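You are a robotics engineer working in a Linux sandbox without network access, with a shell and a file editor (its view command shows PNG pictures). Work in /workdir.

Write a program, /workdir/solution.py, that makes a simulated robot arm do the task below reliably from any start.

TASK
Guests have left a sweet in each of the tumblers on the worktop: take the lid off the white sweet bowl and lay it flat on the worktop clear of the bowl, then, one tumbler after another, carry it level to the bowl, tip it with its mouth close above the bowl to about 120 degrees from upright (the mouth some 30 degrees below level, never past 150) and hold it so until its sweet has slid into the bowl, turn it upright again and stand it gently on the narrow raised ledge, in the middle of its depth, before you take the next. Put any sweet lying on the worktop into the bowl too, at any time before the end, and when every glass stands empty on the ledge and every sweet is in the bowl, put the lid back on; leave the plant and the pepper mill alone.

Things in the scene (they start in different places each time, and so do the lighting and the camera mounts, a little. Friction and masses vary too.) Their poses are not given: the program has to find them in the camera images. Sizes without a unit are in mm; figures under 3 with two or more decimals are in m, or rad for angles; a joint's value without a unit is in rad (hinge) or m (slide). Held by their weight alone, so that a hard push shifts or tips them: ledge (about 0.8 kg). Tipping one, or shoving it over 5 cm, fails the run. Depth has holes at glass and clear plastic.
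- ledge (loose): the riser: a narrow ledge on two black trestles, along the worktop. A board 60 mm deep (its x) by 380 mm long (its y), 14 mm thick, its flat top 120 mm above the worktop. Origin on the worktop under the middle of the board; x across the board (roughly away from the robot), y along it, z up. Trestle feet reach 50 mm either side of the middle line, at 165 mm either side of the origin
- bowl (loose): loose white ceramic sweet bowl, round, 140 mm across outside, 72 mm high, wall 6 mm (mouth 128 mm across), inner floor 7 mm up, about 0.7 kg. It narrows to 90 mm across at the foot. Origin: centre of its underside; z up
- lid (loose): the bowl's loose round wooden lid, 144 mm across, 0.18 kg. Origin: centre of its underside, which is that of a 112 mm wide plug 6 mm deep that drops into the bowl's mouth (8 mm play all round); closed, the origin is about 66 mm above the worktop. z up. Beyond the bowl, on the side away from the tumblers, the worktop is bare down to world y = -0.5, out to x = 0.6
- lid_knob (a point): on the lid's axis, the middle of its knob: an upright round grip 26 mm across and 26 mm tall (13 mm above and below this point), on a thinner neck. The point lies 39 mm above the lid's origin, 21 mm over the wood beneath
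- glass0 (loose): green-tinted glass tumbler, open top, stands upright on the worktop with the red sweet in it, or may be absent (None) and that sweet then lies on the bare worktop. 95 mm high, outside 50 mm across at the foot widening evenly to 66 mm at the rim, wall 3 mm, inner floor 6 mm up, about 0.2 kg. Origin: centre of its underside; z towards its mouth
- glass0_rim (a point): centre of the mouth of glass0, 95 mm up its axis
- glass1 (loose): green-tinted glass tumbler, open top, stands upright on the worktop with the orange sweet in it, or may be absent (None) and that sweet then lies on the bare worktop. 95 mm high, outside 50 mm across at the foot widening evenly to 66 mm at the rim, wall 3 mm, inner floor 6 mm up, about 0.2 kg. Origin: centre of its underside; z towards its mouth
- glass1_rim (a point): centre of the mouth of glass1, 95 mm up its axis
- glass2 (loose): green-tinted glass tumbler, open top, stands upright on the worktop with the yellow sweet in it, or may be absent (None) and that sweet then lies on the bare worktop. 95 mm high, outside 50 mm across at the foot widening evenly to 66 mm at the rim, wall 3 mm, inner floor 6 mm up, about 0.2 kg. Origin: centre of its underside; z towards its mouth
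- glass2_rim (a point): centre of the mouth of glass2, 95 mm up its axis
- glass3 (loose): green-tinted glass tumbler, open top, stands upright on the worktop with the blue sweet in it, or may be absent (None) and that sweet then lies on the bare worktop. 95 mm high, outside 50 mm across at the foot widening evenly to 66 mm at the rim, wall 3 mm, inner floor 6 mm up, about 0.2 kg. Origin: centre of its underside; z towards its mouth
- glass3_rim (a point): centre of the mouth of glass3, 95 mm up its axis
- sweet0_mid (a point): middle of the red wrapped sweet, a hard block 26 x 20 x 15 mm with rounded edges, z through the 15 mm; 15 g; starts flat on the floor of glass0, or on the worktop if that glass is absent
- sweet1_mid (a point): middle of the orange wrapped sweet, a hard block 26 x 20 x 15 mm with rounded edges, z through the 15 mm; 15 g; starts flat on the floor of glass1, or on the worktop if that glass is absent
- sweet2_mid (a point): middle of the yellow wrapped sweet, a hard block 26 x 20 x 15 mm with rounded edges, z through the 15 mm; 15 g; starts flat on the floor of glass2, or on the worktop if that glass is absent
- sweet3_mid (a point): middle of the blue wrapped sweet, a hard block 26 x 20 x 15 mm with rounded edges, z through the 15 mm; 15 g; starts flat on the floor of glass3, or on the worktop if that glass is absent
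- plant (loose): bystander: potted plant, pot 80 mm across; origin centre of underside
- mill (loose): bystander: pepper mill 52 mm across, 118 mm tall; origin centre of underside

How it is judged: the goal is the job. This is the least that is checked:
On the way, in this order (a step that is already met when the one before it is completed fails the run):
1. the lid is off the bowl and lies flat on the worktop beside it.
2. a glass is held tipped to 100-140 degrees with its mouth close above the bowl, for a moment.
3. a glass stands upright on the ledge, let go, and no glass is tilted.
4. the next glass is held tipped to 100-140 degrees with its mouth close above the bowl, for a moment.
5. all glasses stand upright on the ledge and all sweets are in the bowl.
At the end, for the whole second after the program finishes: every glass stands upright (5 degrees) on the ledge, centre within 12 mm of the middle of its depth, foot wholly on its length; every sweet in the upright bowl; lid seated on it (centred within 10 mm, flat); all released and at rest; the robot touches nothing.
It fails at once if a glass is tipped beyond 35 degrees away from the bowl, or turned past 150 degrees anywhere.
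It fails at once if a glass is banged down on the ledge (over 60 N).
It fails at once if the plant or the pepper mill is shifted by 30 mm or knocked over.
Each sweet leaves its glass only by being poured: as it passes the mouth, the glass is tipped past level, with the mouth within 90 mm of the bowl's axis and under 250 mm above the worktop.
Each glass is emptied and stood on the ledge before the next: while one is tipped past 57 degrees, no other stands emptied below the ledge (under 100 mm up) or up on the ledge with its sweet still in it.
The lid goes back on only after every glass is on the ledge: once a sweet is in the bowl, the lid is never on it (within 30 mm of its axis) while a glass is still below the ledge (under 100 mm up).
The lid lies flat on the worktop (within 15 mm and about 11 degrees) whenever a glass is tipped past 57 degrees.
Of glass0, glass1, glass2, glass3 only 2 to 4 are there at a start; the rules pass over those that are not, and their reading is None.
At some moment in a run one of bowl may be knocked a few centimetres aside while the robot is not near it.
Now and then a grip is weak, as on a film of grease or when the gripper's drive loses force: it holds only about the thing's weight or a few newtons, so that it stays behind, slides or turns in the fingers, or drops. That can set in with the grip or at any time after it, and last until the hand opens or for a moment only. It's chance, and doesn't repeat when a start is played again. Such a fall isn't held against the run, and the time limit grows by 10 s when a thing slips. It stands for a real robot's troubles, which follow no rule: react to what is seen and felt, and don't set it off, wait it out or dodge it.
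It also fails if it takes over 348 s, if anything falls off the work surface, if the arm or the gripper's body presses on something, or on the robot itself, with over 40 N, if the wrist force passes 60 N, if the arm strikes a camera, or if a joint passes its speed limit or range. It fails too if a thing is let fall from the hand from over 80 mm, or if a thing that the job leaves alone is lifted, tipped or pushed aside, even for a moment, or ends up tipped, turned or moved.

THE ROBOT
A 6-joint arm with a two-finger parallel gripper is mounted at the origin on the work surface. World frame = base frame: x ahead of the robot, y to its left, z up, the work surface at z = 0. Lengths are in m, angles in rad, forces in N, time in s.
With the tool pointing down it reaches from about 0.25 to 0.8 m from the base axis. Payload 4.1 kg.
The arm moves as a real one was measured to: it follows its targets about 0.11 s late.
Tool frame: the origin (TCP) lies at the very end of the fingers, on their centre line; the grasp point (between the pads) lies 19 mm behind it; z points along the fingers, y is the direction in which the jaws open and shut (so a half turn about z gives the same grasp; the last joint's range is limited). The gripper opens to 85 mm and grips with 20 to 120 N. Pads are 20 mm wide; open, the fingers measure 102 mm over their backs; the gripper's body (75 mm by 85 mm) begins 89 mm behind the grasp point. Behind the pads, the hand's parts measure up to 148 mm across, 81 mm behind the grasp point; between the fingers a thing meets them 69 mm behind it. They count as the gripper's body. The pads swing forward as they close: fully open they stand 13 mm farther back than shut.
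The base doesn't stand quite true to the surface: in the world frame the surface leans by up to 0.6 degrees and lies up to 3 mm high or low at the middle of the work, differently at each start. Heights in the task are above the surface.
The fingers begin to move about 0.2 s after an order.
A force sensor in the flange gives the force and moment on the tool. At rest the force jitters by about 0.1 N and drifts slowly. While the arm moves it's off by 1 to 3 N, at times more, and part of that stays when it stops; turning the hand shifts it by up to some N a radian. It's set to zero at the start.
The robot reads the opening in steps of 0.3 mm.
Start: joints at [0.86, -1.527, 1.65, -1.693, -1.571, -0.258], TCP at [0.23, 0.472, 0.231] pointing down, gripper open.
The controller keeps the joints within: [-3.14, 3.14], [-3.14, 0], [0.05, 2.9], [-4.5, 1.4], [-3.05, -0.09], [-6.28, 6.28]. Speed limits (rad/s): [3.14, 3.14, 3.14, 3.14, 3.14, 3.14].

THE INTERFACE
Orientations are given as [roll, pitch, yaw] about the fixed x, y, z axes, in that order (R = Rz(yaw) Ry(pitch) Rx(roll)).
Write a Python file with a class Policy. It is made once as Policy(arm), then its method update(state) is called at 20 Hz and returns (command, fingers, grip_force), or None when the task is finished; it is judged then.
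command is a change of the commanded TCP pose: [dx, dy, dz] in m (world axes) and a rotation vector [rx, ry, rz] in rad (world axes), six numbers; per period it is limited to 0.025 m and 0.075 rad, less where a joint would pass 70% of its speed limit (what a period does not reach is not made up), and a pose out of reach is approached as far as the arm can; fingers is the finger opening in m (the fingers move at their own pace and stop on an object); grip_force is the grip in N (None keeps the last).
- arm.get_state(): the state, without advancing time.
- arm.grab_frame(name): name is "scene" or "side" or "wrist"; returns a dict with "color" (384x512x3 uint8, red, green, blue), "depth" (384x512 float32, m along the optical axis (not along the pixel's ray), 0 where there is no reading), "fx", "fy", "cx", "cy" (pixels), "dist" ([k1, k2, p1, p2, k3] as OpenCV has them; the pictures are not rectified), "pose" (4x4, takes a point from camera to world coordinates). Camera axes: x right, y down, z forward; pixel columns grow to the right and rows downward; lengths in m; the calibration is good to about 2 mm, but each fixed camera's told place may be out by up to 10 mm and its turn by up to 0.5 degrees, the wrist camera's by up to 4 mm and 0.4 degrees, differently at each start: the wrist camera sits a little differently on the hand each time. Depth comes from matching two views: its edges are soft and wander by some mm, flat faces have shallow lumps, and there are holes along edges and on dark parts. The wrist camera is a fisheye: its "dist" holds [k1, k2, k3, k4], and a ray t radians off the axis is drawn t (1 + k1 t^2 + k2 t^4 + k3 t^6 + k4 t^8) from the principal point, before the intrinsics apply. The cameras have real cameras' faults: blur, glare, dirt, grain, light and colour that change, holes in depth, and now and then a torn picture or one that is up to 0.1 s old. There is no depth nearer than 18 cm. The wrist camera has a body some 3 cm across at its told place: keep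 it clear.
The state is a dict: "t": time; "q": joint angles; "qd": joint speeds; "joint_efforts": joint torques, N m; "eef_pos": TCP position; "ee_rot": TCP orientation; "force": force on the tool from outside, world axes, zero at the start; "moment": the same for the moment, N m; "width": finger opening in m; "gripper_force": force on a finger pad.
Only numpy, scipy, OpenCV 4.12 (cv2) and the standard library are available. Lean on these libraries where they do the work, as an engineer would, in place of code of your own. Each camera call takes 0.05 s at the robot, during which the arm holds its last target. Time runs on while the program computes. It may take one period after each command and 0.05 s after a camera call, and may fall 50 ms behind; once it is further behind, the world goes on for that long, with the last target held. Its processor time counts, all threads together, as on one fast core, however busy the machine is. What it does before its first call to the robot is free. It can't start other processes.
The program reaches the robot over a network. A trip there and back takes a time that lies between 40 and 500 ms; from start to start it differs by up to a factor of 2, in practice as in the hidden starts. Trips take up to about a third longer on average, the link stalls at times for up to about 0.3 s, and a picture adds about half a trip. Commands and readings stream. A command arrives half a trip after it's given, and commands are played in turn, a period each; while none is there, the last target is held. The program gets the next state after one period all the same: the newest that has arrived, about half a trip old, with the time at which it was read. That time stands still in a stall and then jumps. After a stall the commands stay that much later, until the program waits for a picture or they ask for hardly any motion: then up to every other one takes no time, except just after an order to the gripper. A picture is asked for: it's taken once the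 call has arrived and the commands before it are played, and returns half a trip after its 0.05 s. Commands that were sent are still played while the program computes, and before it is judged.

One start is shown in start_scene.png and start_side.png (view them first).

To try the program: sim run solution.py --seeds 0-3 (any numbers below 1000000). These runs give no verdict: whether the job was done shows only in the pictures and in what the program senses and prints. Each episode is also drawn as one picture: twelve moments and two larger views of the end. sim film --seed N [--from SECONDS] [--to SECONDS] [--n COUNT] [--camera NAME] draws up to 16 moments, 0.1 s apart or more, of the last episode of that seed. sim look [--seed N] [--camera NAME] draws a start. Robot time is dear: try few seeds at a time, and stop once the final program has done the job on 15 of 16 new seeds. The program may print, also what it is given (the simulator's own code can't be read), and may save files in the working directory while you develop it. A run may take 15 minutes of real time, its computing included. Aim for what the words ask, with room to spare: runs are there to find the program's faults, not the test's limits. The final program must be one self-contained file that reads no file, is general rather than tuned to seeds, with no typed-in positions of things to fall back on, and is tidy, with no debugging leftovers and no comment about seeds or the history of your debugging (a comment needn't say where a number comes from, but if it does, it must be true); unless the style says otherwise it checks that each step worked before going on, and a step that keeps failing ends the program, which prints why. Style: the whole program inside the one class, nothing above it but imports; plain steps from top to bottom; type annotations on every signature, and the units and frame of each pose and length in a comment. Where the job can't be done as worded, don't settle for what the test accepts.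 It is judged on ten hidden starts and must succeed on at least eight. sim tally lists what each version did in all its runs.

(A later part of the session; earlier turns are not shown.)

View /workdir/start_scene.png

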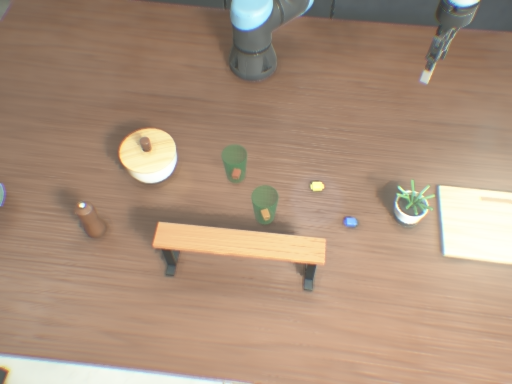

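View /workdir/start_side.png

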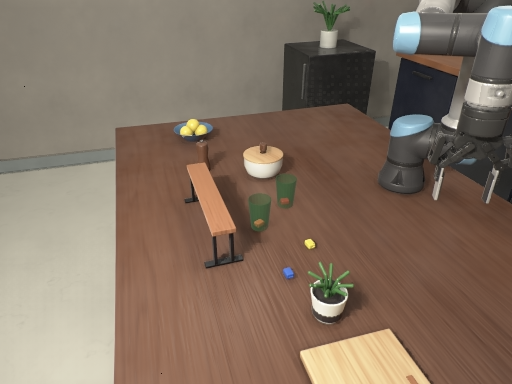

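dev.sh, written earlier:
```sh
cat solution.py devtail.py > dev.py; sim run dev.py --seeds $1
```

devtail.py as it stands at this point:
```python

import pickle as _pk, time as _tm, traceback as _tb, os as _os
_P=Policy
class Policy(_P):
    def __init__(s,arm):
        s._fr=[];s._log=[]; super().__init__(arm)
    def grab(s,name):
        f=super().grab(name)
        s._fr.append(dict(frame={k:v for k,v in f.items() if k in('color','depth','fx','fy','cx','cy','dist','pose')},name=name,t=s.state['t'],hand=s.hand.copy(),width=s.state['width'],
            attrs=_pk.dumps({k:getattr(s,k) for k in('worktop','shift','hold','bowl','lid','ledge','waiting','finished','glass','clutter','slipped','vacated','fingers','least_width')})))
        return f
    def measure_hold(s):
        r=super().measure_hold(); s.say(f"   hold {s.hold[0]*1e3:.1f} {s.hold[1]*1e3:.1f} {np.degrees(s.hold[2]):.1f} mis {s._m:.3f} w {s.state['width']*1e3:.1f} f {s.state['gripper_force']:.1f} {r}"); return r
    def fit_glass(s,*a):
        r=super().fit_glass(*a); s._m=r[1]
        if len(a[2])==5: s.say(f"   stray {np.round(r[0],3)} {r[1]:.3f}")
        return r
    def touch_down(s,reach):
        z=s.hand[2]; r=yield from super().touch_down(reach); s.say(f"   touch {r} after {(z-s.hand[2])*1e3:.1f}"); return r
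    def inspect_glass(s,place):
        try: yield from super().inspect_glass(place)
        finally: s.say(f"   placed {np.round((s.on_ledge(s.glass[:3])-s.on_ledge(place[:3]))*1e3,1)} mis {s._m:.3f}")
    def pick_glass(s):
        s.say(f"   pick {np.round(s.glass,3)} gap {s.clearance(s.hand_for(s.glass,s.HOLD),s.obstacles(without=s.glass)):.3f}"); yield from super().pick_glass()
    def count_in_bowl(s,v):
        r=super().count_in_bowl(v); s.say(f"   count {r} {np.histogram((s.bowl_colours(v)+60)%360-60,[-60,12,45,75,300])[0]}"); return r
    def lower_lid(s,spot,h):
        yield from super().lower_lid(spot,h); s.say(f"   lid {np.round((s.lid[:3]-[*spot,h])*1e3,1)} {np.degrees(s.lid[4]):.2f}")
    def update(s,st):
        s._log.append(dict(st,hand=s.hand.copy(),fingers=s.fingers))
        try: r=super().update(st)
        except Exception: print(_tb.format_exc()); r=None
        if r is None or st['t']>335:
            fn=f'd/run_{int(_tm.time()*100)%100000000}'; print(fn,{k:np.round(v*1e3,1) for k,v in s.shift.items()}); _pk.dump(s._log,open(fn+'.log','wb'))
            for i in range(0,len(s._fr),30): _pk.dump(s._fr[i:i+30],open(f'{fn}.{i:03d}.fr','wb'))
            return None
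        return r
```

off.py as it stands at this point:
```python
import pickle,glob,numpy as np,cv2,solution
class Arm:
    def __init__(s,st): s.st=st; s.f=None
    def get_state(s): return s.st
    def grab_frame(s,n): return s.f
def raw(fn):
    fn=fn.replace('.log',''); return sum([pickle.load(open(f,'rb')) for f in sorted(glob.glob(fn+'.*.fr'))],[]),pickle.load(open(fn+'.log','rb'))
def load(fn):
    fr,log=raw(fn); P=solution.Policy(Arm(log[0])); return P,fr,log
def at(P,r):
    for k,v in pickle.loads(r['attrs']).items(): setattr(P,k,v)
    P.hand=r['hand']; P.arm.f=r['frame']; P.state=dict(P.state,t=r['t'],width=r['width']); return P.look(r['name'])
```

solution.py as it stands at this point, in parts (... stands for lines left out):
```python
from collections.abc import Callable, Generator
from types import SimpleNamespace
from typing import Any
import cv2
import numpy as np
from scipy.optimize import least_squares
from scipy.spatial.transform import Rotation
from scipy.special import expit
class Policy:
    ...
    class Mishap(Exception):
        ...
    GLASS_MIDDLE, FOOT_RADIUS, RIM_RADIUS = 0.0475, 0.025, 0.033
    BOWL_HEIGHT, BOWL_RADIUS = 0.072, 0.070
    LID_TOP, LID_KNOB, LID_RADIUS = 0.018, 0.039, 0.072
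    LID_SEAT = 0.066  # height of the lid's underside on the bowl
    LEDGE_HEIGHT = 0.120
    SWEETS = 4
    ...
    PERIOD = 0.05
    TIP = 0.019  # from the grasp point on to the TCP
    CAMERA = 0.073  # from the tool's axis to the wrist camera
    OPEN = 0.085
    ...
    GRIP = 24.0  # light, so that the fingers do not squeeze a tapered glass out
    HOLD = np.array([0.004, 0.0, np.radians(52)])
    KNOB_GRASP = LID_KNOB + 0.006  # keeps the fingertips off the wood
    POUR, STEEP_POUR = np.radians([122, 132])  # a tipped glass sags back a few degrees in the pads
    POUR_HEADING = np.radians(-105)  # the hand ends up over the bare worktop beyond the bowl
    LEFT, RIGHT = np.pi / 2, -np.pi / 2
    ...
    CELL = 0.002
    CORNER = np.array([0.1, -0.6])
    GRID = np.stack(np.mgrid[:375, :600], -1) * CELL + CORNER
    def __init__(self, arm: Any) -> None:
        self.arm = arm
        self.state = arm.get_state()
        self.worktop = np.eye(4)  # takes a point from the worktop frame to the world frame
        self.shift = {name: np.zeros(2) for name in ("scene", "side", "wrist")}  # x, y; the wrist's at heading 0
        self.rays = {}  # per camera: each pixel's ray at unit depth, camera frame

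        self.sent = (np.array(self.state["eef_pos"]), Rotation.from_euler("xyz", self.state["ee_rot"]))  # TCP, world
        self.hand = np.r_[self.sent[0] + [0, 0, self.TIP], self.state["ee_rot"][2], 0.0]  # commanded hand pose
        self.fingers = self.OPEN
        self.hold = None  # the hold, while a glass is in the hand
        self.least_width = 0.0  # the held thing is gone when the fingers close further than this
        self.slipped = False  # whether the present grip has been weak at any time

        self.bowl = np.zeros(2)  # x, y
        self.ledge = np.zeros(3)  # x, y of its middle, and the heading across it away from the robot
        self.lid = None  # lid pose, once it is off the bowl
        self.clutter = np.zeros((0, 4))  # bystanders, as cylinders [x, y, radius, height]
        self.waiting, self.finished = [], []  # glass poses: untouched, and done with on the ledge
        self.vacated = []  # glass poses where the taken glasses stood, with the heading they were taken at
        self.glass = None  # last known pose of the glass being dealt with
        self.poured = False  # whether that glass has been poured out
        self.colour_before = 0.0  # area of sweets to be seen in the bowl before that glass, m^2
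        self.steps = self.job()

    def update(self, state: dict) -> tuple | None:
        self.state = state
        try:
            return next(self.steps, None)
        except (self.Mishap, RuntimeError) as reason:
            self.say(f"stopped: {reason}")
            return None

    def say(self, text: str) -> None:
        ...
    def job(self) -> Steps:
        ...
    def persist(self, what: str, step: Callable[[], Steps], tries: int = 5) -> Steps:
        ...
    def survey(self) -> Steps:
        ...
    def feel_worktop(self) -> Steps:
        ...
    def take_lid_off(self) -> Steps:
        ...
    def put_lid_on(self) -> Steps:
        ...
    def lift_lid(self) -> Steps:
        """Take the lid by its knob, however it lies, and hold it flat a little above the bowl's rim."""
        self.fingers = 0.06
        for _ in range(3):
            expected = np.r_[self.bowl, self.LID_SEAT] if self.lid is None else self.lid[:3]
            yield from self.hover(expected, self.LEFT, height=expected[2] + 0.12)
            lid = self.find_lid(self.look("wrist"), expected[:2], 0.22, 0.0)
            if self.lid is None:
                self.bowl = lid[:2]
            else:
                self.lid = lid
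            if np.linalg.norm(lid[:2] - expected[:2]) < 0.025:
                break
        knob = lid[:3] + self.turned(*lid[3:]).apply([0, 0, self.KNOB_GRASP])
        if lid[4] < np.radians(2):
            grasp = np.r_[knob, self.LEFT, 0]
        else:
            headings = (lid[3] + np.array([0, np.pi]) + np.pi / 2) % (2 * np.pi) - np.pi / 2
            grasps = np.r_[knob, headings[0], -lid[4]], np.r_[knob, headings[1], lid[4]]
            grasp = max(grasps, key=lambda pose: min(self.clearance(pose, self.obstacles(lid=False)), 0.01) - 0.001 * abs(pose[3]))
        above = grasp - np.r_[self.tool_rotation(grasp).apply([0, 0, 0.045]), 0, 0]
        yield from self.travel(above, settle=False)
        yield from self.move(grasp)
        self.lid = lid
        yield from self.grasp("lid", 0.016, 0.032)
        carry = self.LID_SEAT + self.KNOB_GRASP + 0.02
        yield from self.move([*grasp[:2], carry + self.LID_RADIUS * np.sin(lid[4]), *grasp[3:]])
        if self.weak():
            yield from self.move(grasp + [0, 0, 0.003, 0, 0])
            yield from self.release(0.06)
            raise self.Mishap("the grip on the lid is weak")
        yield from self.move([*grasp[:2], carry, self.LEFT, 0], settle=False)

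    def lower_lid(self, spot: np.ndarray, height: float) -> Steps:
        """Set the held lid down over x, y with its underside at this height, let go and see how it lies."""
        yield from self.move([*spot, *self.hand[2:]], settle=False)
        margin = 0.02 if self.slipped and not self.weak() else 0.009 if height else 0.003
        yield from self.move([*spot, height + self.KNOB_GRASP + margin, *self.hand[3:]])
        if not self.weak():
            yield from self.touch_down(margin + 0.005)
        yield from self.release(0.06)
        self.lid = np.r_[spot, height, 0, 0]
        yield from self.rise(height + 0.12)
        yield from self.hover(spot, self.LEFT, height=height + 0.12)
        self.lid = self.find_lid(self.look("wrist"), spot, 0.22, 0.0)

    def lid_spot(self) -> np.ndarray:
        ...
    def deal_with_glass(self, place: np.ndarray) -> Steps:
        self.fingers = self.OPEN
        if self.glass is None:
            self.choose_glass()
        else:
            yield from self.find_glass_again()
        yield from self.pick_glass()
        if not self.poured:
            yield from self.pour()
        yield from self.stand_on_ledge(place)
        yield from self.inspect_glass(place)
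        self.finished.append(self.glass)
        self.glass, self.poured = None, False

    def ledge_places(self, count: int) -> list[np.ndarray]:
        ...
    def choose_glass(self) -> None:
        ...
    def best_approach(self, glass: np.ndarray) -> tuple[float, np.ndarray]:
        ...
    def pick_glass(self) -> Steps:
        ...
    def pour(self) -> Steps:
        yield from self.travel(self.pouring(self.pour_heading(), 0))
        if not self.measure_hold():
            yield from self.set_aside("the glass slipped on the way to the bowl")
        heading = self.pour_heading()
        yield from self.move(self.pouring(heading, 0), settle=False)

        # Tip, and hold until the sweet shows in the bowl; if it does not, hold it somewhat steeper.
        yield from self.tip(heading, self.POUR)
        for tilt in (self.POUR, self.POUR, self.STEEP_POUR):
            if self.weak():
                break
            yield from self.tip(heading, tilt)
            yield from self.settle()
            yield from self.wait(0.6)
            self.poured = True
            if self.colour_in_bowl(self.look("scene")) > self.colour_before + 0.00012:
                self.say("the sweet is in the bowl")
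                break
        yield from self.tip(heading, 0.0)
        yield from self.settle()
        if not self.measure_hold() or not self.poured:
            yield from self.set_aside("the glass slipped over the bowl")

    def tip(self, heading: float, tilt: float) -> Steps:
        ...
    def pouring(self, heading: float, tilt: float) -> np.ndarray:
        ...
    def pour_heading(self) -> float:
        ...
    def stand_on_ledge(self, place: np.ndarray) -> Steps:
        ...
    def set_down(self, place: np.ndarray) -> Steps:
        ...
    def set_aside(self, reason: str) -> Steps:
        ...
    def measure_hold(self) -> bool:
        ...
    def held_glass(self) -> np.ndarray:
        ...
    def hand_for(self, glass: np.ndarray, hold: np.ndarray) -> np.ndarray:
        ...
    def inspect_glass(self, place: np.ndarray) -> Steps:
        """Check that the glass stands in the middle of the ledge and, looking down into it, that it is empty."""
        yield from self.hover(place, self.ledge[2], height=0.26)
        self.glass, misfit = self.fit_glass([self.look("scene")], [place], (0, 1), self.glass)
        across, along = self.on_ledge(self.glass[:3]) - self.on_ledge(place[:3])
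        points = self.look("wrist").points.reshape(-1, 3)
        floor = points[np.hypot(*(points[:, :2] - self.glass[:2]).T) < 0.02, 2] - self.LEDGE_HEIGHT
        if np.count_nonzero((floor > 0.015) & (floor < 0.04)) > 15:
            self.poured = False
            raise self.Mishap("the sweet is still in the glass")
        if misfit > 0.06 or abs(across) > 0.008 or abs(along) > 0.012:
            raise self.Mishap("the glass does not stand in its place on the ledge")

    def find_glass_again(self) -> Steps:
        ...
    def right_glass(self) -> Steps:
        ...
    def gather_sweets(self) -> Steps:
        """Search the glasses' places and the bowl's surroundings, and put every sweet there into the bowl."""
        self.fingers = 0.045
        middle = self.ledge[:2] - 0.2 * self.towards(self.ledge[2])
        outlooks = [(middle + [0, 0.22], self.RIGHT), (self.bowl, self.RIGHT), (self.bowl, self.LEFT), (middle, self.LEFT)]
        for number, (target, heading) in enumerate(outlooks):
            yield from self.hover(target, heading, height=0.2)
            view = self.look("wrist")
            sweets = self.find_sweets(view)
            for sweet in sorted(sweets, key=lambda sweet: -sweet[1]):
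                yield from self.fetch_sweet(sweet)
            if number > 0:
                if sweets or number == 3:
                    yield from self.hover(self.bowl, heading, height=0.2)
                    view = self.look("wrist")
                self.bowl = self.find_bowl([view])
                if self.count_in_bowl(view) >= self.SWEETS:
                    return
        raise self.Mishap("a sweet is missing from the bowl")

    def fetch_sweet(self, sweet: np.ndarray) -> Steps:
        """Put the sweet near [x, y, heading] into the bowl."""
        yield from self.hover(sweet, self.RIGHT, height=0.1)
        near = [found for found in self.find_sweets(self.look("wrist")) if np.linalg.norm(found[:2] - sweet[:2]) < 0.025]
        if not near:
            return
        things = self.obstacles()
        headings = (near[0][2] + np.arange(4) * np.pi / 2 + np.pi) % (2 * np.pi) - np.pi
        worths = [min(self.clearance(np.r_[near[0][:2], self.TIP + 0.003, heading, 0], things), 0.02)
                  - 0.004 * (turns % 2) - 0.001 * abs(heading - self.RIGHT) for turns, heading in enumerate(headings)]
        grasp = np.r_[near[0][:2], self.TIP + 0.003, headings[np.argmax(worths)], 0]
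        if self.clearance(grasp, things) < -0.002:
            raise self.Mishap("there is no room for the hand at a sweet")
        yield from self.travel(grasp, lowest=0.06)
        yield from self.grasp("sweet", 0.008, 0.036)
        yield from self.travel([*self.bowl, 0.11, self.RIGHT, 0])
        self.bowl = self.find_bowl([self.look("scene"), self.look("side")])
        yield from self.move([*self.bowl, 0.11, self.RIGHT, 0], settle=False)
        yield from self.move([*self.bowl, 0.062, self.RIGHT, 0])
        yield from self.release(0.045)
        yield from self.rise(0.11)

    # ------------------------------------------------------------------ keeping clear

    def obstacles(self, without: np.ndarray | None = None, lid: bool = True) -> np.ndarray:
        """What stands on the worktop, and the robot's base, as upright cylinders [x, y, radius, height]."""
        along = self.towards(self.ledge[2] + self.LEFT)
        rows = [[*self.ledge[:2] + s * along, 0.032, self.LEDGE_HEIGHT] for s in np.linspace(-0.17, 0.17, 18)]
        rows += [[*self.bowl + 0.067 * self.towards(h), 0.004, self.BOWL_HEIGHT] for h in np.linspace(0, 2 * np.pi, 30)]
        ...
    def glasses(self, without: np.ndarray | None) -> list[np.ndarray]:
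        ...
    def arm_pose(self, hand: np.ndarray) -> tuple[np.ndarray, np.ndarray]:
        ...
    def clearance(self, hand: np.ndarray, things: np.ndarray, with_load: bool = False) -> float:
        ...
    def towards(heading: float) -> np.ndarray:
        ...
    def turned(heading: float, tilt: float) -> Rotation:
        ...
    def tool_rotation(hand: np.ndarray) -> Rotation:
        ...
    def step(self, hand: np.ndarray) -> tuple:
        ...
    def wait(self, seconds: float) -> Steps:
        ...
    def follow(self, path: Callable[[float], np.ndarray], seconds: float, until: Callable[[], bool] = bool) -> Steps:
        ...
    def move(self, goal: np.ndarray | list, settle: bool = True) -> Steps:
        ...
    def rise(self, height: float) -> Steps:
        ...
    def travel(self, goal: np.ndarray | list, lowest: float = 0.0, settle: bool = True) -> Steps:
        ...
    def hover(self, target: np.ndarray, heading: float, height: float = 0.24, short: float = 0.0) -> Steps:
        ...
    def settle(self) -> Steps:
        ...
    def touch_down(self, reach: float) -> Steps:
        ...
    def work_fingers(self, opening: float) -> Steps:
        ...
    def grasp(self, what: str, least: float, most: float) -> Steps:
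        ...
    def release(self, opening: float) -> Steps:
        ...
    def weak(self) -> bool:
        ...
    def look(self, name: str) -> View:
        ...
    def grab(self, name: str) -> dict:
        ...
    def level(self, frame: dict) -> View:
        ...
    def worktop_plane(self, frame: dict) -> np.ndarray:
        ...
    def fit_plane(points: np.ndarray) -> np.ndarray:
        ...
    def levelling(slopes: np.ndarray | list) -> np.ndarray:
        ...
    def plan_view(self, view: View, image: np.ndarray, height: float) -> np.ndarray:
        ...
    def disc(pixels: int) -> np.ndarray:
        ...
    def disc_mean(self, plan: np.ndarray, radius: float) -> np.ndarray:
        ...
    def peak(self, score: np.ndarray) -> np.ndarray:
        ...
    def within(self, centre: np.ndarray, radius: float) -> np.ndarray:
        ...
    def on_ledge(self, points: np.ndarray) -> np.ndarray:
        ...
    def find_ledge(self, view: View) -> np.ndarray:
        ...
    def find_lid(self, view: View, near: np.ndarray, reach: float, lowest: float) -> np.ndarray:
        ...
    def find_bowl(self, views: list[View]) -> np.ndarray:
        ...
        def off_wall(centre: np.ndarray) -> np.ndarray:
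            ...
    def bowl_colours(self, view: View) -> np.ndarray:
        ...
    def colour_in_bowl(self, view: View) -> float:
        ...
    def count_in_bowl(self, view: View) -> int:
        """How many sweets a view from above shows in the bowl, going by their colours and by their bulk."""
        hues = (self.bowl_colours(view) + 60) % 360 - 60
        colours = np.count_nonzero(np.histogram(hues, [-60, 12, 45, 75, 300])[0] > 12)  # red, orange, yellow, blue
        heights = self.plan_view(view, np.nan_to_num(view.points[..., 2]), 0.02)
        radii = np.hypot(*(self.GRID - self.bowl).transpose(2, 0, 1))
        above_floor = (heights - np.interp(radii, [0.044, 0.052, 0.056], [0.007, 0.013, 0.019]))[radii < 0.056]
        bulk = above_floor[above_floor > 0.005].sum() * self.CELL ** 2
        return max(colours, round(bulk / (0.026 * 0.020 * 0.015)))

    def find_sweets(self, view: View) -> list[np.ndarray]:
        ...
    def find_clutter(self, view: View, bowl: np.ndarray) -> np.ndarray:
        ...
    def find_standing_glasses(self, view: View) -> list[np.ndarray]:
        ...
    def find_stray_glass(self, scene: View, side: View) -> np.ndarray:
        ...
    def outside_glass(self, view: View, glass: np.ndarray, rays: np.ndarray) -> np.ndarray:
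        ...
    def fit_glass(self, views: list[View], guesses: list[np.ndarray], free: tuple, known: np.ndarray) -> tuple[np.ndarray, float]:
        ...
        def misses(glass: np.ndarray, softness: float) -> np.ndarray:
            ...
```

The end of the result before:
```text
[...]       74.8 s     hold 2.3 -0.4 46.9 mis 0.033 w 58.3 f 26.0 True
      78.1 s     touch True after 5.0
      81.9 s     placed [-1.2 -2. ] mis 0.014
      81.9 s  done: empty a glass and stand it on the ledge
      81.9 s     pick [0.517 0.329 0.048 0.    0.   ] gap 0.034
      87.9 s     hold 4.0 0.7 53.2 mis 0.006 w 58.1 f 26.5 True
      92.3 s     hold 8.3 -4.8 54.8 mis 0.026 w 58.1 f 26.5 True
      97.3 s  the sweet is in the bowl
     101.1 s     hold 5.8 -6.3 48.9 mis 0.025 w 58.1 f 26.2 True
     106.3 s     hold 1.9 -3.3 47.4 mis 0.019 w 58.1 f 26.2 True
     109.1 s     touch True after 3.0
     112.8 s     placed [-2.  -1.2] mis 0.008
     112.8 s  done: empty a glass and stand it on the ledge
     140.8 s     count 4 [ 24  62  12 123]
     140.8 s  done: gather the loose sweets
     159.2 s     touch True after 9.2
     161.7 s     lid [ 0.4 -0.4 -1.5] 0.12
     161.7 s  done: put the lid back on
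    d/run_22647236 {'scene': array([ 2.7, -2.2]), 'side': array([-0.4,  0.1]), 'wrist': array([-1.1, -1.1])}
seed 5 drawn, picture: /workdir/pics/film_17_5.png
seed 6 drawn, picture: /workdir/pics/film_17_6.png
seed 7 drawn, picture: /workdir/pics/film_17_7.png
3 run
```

```bash
cd /workdir; sim film --seed 5 --from 117 --to 131.2 --n 16 --camera scene; cp pics/part_*_5.png a.png; sim film --seed 5 --from 129.5 --to 131.2 --n 8 --camera wrist; ls -t pics | head -3
```

View /workdir/pics/film_17_5.png

View /workdir/a.png

```text
picture: /workdir/pics/part_1_5.png
picture: /workdir/pics/part_2_5.png
part_2_5.png
part_1_5.png
film_17_7.png
```

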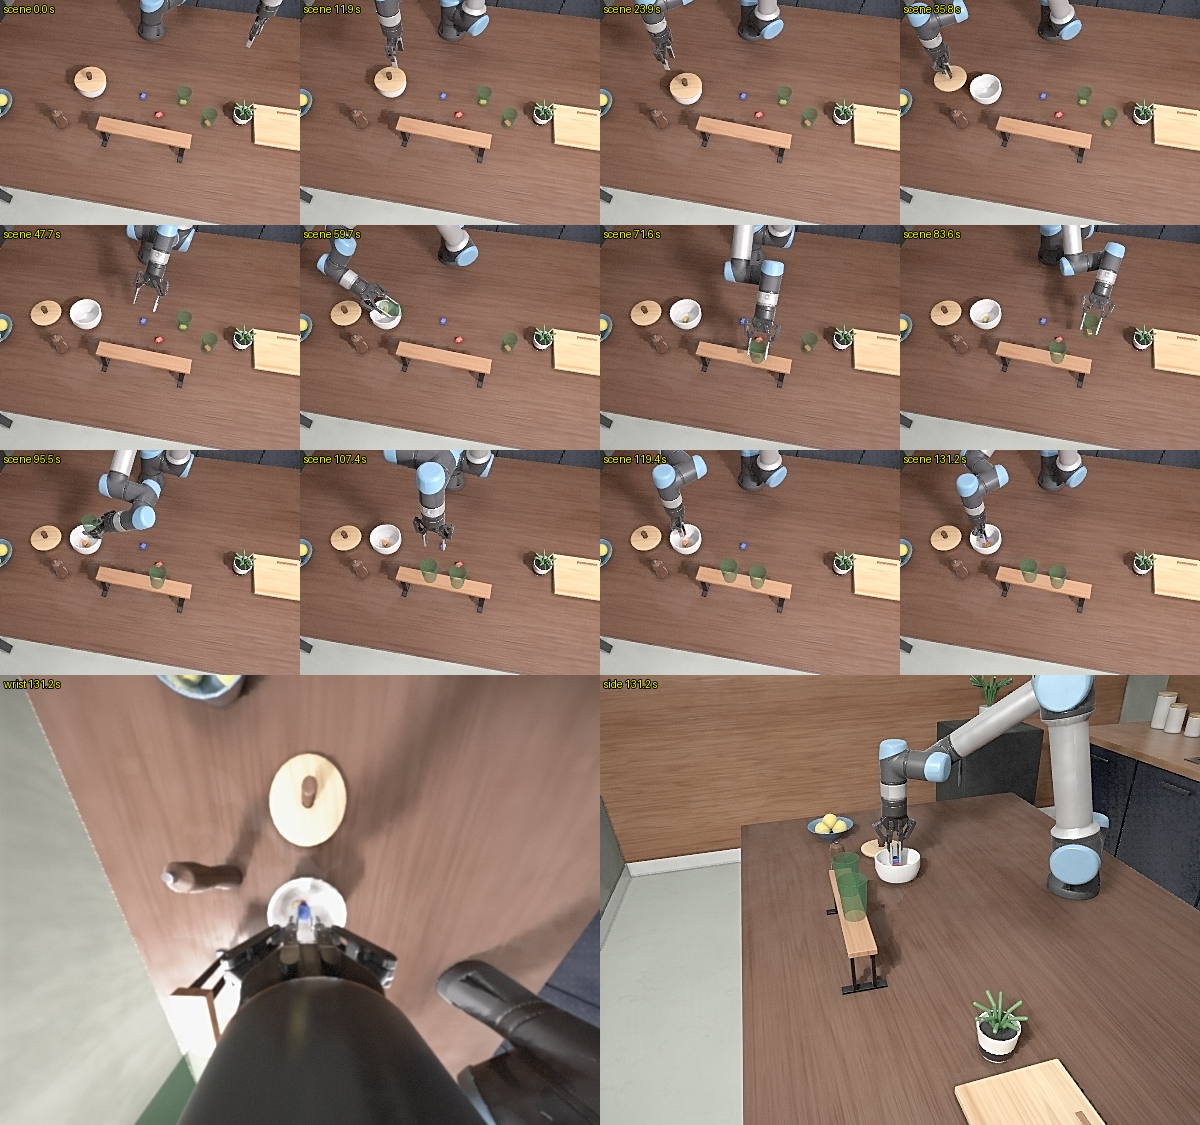

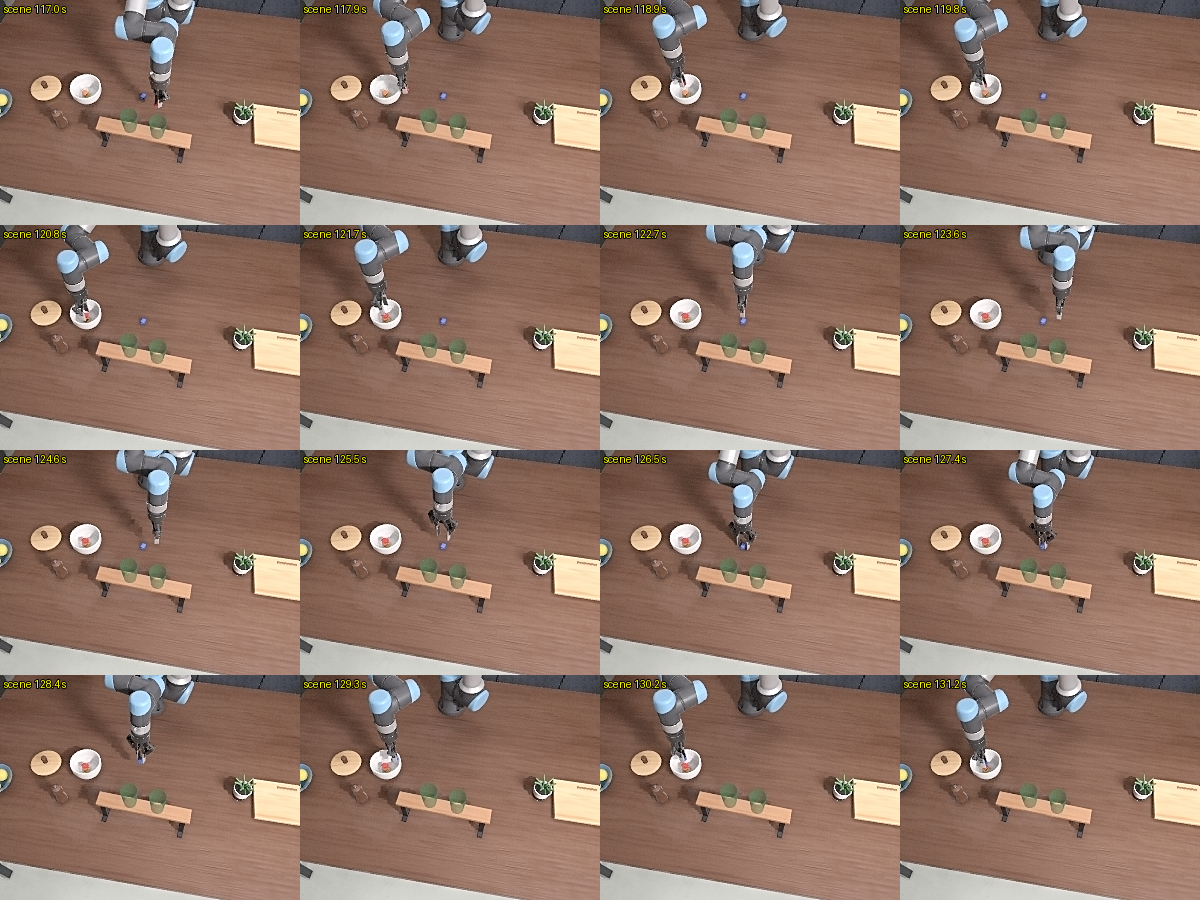

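```bash
cd /workdir; cat > b.py <<'E'
from off import *
np.set_printoptions(precision=1,suppress=True,linewidth=220)
rows=[]
for fn in sorted(glob.glob('d/run*.log')):
    P,fr,log=load(fn); ims=[]
    for i,r in enumerate(fr):
        a=pickle.loads(r['attrs'])
        cam=r['hand'][:2]+0.073*P.towards(r['hand'][3])
        if a['lid'] is None: continue
        w=r['name']=='wrist' and np.linalg.norm(cam-a['bowl'])<0.03 and a['lid'][2]<0.03
        if w or (r['name']=='scene' and r['hand'][4]<-1):
            v=at(P,r); c=((P.bowl-P.CORNER)/P.CELL).astype(int); sl=np.s_[c[0]-45:c[0]+45,c[1]-45:c[1]+45]
            z=0.02 if w else 0.072
            h=P.plan_view(v,np.nan_to_num(v.points[...,2]),z)[sl]
            im=cv2.resize(np.vstack([cv2.applyColorMap(np.uint8(np.clip(h/.08*255,0,255)),cv2.COLORMAP_TURBO),P.plan_view(v,v.color,z)[sl][...,::-1].astype(np.uint8)]),None,fx=2,fy=2)
            cv2.putText(im,f"{r['t']:.0f} {len(P.bowl_colours(v))}",(3,14),0,.5,(255,255,255),1); ims.append(im)
    ims=(ims+[ims[0]*0]*10)[:10]; rows.append(np.hstack(ims))
cv2.imwrite('m.png',np.vstack(rows[-4:]))
E
python3 b.py; sim tally | tail -3
```

View /workdir/m.png

```text
version 5, dev.py: 3 runs, on seeds 1-3; peak wrist force 14 N, highest fall 71 mm, largest shift of a thing to be left alone 0 mm
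version 6, dev.py: 3 runs, on seeds 5-7; peak wrist force 60 N, highest fall 57 mm, largest shift of a thing to be left alone 0 mm
The program as it stands hasn't run.
```

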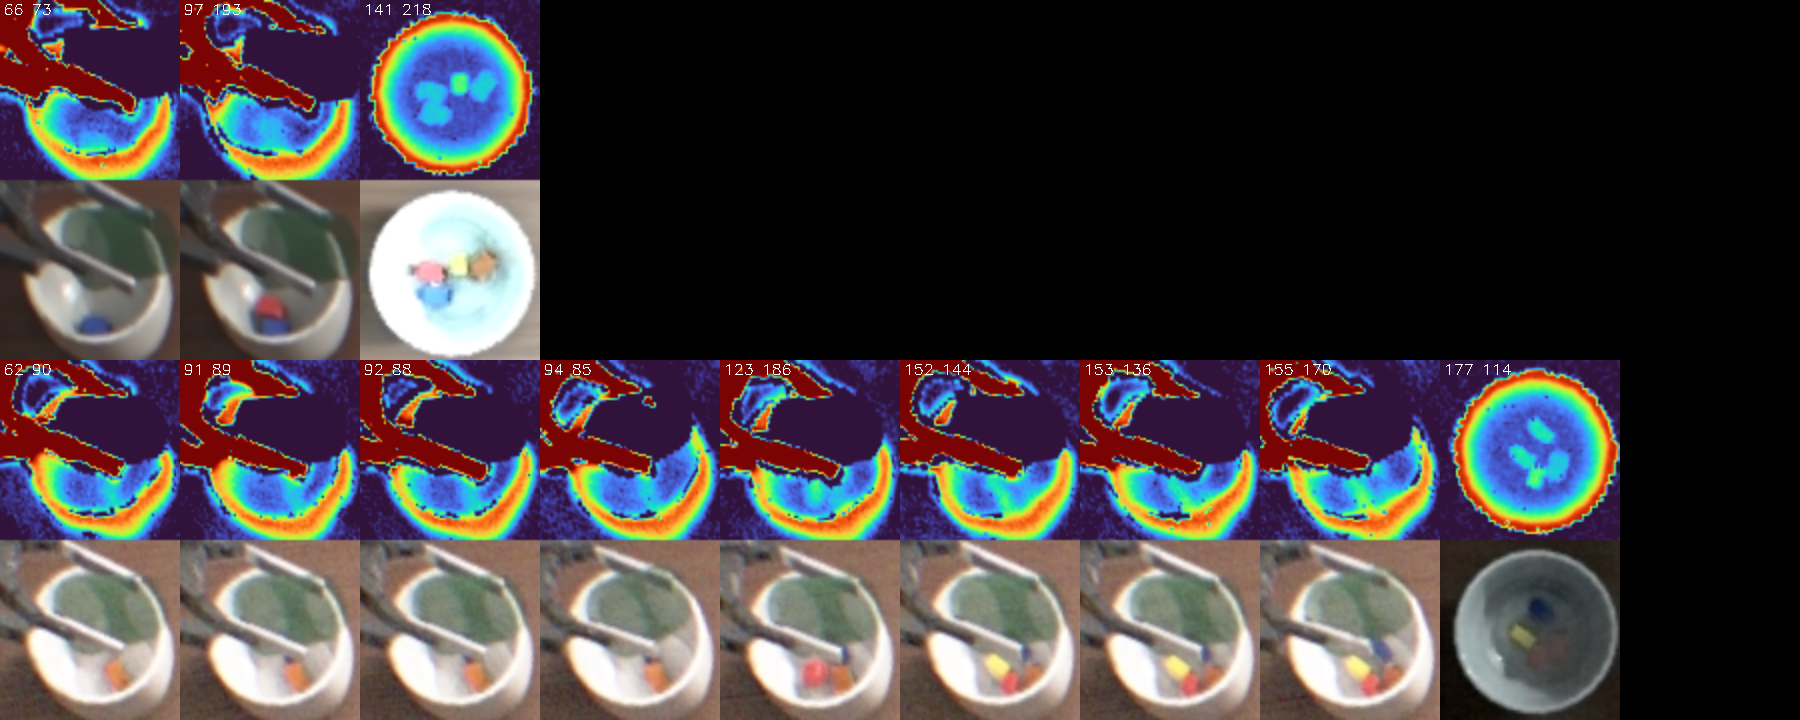

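```bash
cd /workdir; python3 - <<'E'
s=open('solution.py').read()
def rep(a,b,new):
    global s
    i=s.index(a); j=s.index(b,i); s=s[:i]+new+s[j:]
def sub(a,b):
    global s
    assert a in s,a
    s=s.replace(a,b)
rep('        yield from self.travel([*self.bowl, 0.11, self.RIGHT, 0])','    # ------------------------------------------------------------------ keeping clear','''
        # Let it go low over the emptiest part of the bowl, clear of the sweets already there.
        yield from self.hover(self.bowl, self.RIGHT, height=0.125)
        view = self.look("wrist")
        self.bowl = self.find_bowl([view])
        tops = cv2.dilate(self.plan_view(view, np.nan_to_num(view.points[..., 2]), 0.03), self.disc(25))
        spot = self.peak(self.within(self.bowl, 0.02) * (1 - self.disc_mean(tops, 0.006)))
        height = self.TIP + 0.022 + tops[self.within(spot, 0.005)].max()
        yield from self.move([*spot, *self.hand[2:]], settle=False)
        yield from self.move([*spot, min(height, 0.09), *self.hand[3:]])
        yield from self.release(0.04)
        yield from self.rise(0.125)

''')
sub('''        self.fingers = 0.045
        middle''','''        middle''')
sub('''        yield from self.hover(sweet, self.RIGHT, height=0.1)''','''        self.fingers = 0.045
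        yield from self.hover(sweet, self.RIGHT, height=0.1)''')
rep("        # Tip, and hold until","        yield from self.tip(heading, 0.0)",'''        # Hold it tipped until the sweet shows in the bowl. The hand hides part of the bowl, so after
        # ample time it is turned back all the same, and is looked into once it stands on the ledge.
        yield from self.tip(heading, self.STEEP_POUR if self.stuck else self.POUR)
        for _ in range(3):
            if self.weak():
                break
            yield from self.settle()
            yield from self.wait(0.6)
            self.poured = True
            if self.colour_in_bowl(self.look("scene")) > self.colour_before + 0.00012 and not self.stuck:
                self.say("the sweet is in the bowl")
                break
''')
sub('''        self.poured = False  # whether that glass has been poured out
''','''        self.poured = False  # whether that glass has been poured out
        self.stuck = False  # whether its sweet has stayed in it after pouring
''')
sub("self.glass, self.poured = None, False","self.glass, self.poured, self.stuck = None, False, False")
sub('''            self.poured = False
            raise''','''            self.poured, self.stuck = False, True
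            raise''')
sub("self.hover(expected, self.LEFT, height=expected[2] + 0.12)","self.hover(expected, self.LEFT, height=expected[2] + 0.095, short=0.005)")
sub('''        yield from self.rise(height + 0.12)
        yield from self.hover(spot, self.LEFT, height=height + 0.12)''','''        yield from self.hover(spot, self.LEFT, height=height + 0.11)''')
sub("        heights = self.plan_view(view, np.nan_to_num(view.points[..., 2]), 0.02)\n        radii","        heights = cv2.morphologyEx(self.plan_view(view, np.nan_to_num(view.points[..., 2]), 0.02), cv2.MORPH_CLOSE, self.disc(3))\n        radii")
open('solution.py','w').write(s)
s=open('devtail.py').read()
rep("    def update(","zzzz" if 0 else "        return r\n" ,"") if 0 else None
i=s.index("    def update(")
s=s[:i]+'''    def update(s,st):
        if not s._log: s._fn=f'd/run_{int(_tm.time()*1000)%100000000}'; print(s._fn); s._n=0
        s._log.append(dict(st,hand=s.hand.copy(),fingers=s.fingers))
        try: r=super().update(st)
        except Exception: print(_tb.format_exc()); r=None
        w=bool(s.least_width and s.weak())
        if w!=getattr(s,'_w',False): s.say(f"   weak {w} w {st['width']*1e3:.1f} f {st['gripper_force']:.1f}")
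        s._w=w
        if s._fr:
            _pk.dump(s._fr,open(f'{s._fn}.{s._n:03d}.fr','wb')); s._n+=1; s._fr=[]
        if not hasattr(s,'_lf'): s._lf=open(s._fn+'.log','wb',buffering=0)
        s._lf.write(_pk.dumps(s._log[-1]))
        return r
'''
open('devtail.py','w').write(s)
s=open('off.py').read()
s=s.replace("pickle.load(open(fn+'.log','rb'))","rl(fn+'.log')").replace("def raw(","""def rl(fn):
    f=open(fn,'rb'); o=[]
    while True:
        try: x=pickle.load(f)
        except EOFError: return o
        o+=x if isinstance(x,list) else [x]
def raw(""")
open('off.py','w').write(s)
E
sh dev.sh 8-11 > o.txt; cat o.txt
```

```text
seed 8: ran (152.57 s, 0.28 s of it while the program computed)
  peaks (forces smoothed over 0.04 s; joint_speed as a share of its limit): {'wrist_N': 12.75, 'joint_speed': 0.49}
  printed:
    d/run_26623450
      15.7 s  found 2 glasses
      15.7 s  done: survey the worktop
      21.7 s     touch True after 5.4
      22.0 s  done: feel for the worktop
      32.6 s     touch True after 4.6
      35.0 s     lid [ 0.9 -0.2 -1.2] 0.07
      35.0 s  the bowl has moved
      35.0 s  done: take the lid off
      35.0 s     pick [ 0.431  0.012  0.048 -1.92   0.   ] gap 0.036
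      46.6 s     hold 0.9 -1.8 58.0 mis 0.005 w 56.5 f 28.2 True
      49.5 s     hold 0.4 -1.2 57.8 mis 0.005 w 56.5 f 28.2 True
      59.6 s     hold 2.0 -3.1 55.9 mis 0.024 w 56.5 f 27.7 True
      64.9 s     hold -2.4 -0.9 53.6 mis 0.023 w 56.5 f 27.7 True
      68.2 s     touch True after 6.6
      72.2 s     placed [0.1 1.3] mis 0.006
      72.2 s  done: empty a glass and stand it on the ledge
      72.2 s     pick [ 0.452  0.22   0.048 -1.92   0.   ] gap 0.061
      79.0 s     hold 3.6 1.0 50.8 mis 0.006 w 59.1 f 25.9 True
      82.7 s     hold 4.4 0.0 53.9 mis 0.035 w 59.1 f 25.9 True
      87.4 s  the sweet is in the bowl
      91.1 s     hold 1.2 2.7 47.7 mis 0.005 w 59.1 f 25.9 True
      96.3 s     hold 1.7 -0.3 48.6 mis 0.018 w 59.1 f 25.9 True
      99.6 s     touch True after 6.0
     103.3 s     placed [1.1 0.8] mis 0.006
     103.3 s  done: empty a glass and stand it on the ledge
     132.1 s     count 4 [86 30 34 12]
     132.1 s  done: gather the loose sweets
     148.6 s     touch True after 9.0
     150.9 s     lid [-0.  -0.1 -1.3] 0.19
     150.9 s  done: put the lid back on
seed 9: ran (168.26 s, 0.33 s of it while the program computed)
  peaks (forces smoothed over 0.04 s; joint_speed as a share of its limit): {'wrist_N': 14.02, 'joint_speed': 0.48}
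  printed:
    d/run_26623453
      15.0 s  found 3 glasses
      15.0 s  done: survey the worktop
      21.5 s     touch True after 7.5
      21.8 s  done: feel for the worktop
      32.5 s     touch True after 5.0
      34.8 s     lid [ 1.3  0.  -1.3] 0.12
      34.8 s  done: take the lid off
      34.8 s     pick [ 0.428  0.028  0.048 -1.92   0.   ] gap 0.039
      46.0 s     hold 3.5 0.4 51.6 mis 0.005 w 58.1 f 25.8 True
      48.9 s  the bowl has moved
      48.9 s     hold 10.4 -4.1 55.2 mis 0.009 w 58.1 f 25.8 True
      53.9 s  the sweet is in the bowl
      57.4 s     hold 7.6 -3.9 52.0 mis 0.017 w 58.1 f 26.0 True
      62.3 s     hold 1.1 -0.3 52.1 mis 0.023 w 58.1 f 26.0 True
      65.1 s     touch True after 4.7
      69.1 s     placed [ 0.2 -1.2] mis 0.006
      69.1 s  done: empty a glass and stand it on the ledge
      69.1 s     pick [ 0.436  0.237  0.048 -1.047  0.   ] gap 0.037
      75.6 s     hold 3.9 0.4 52.4 mis 0.006 w 58.3 f 26.0 True
      79.3 s     hold 10.3 -3.8 49.9 mis 0.004 w 58.3 f 26.1 True
      89.4 s     hold 12.7 -6.2 51.2 mis 0.006 w 58.3 f 25.8 True
      94.3 s     hold 2.6 -2.9 49.2 mis 0.047 w 58.3 f 25.8 True
      97.0 s     touch True after 4.1
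     100.7 s     placed [-1.5 -0.3] mis 0.007
     100.7 s  done: empty a glass and stand it on the ledge
     100.7 s     pick [0.543 0.34  0.048 0.175 0.   ] gap 0.036
     106.0 s     hold 3.9 1.8 52.5 mis 0.006 w 59.4 f 26.9 True
     110.6 s     hold 10.3 -3.9 53.1 mis 0.006 w 59.4 f 26.9 True
     120.9 s     hold 8.9 -4.3 51.3 mis 0.009 w 59.4 f 26.6 True
     126.1 s     hold 1.0 -2.0 50.3 mis 0.035 w 59.4 f 26.7 True
     128.8 s     touch True after 4.0
     132.4 s     placed [-0.1  0.6] mis 0.005
     132.4 s  done: empty a glass and stand it on the ledge
     148.6 s     count 5 [0 0 0 0]
     148.6 s  done: gather the loose sweets
     164.4 s     touch True after 9.2
     166.6 s     lid [ 1.   0.2 -1.4] 0.07
     166.6 s  done: put the lid back on
seed 10: ran (179.16 s, 0.36 s of it while the program computed)
  peaks (forces smoothed over 0.04 s; joint_speed as a share of its limit): {'wrist_N': 10.7, 'joint_speed': 0.48}
  printed:
    d/run_26623463
      16.5 s  found 3 glasses
      16.5 s  done: survey the worktop
      21.3 s     touch True after 1.9
      21.6 s  done: feel for the worktop
      32.9 s     touch True after 4.3
      35.4 s     lid [ 0.9  0.  -1.2] 0.11
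      35.4 s  done: take the lid off
      35.4 s     pick [ 0.517  0.126  0.048 -2.094  0.   ] gap 0.042
      47.0 s     hold 3.7 0.9 51.1 mis 0.004 w 58.3 f 25.9 True
      50.8 s     hold 7.6 -2.5 54.0 mis 0.011 w 58.3 f 25.9 True
      55.8 s  the sweet is in the bowl
      59.5 s     hold 6.3 -2.5 52.4 mis 0.018 w 58.1 f 26.1 True
      64.1 s     hold 5.6 0.2 49.5 mis 0.022 w 58.1 f 26.0 True
      67.6 s     touch True after 5.9
      71.5 s     placed [-0.  -0.5] mis 0.010
      71.5 s  done: empty a glass and stand it on the ledge
      71.5 s  the bowl has moved
      71.5 s     pick [ 0.441  0.027  0.048 -1.92   0.   ] gap 0.072
      78.3 s     hold 4.0 -0.1 52.2 mis 0.005 w 59.4 f 26.1 True
      81.5 s     hold 6.0 -2.1 53.1 mis 0.006 w 59.4 f 26.1 True
      92.1 s     hold 2.8 -3.2 43.3 mis 0.022 w 59.4 f 26.0 True
      97.0 s     hold 1.8 -1.1 41.5 mis 0.014 w 59.4 f 26.0 True
     100.3 s     touch True after 4.6
     103.8 s     placed [-0.4 -0.1] mis 0.009
     103.8 s  done: empty a glass and stand it on the ledge
     103.8 s     pick [0.529 0.324 0.048 0.698 0.   ] gap 0.035
     109.8 s     hold 3.6 1.5 52.6 mis 0.009 w 57.8 f 26.2 True
     115.1 s     hold 1.3 1.3 52.1 mis 0.030 w 57.8 f 26.2 True
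     125.7 s     hold 6.2 -2.9 56.1 mis 0.044 w 57.8 f 26.2 True
     131.2 s     hold 3.0 -1.1 48.5 mis 0.024 w 57.8 f 26.2 True
     134.7 s     touch True after 4.7
     138.5 s     placed [ 0.6 -1.1] mis 0.005
     138.5 s  done: empty a glass and stand it on the ledge
     156.6 s     count 4 [ 98 104  83 181]
     156.6 s  done: gather the loose sweets
     174.9 s     touch True after 8.8
     177.3 s     lid [ 0.1  0.2 -1.1] 0.16
     177.3 s  done: put the lid back on
seed 11: ran (68.13 s, 0.38 s of it while the program computed)
  peaks (forces smoothed over 0.04 s; joint_speed as a share of its limit): {'wrist_N': 13.04, 'joint_speed': 0.47}
  printed:
    d/run_26623318
      15.2 s  found 2 glasses
      15.2 s  done: survey the worktop
      19.7 s     touch True after 2.3
      20.0 s  done: feel for the worktop
      30.3 s     touch True after 4.4
      32.6 s     lid [ 0.6 -0.6 -1.2] 0.07
      32.6 s  the bowl has moved
      32.6 s  done: take the lid off
      32.6 s     pick [ 0.445  0.013  0.048 -1.92   0.   ] gap 0.055
      43.6 s     hold 4.5 -1.5 51.6 mis 0.005 w 59.4 f 26.0 True
      46.4 s     hold 6.0 -1.6 52.3 mis 0.026 w 59.4 f 26.0 True
      51.0 s  the sweet is in the bowl
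      54.8 s     hold 3.7 -1.5 44.6 mis 0.017 w 59.4 f 25.9 True
      59.3 s     hold 2.1 -0.8 47.2 mis 0.030 w 59.4 f 25.9 True
      62.1 s     touch True after 4.4
      65.8 s     placed [0.8 1.4] mis 0.010
      65.8 s  done: empty a glass and stand it on the ledge
      65.8 s     pick [ 0.526  0.332  0.048 -2.094  0.   ] gap 0.033
      65.8 s  stopped: there is no clear way for the arm
seed 8 drawn, picture: /workdir/pics/film_21_8.png
seed 9 drawn, picture: /workdir/pics/film_21_9.png
seed 10 drawn, picture: /workdir/pics/film_21_10.png
seed 11 drawn, picture: /workdir/pics/film_21_11.png
4 run
```

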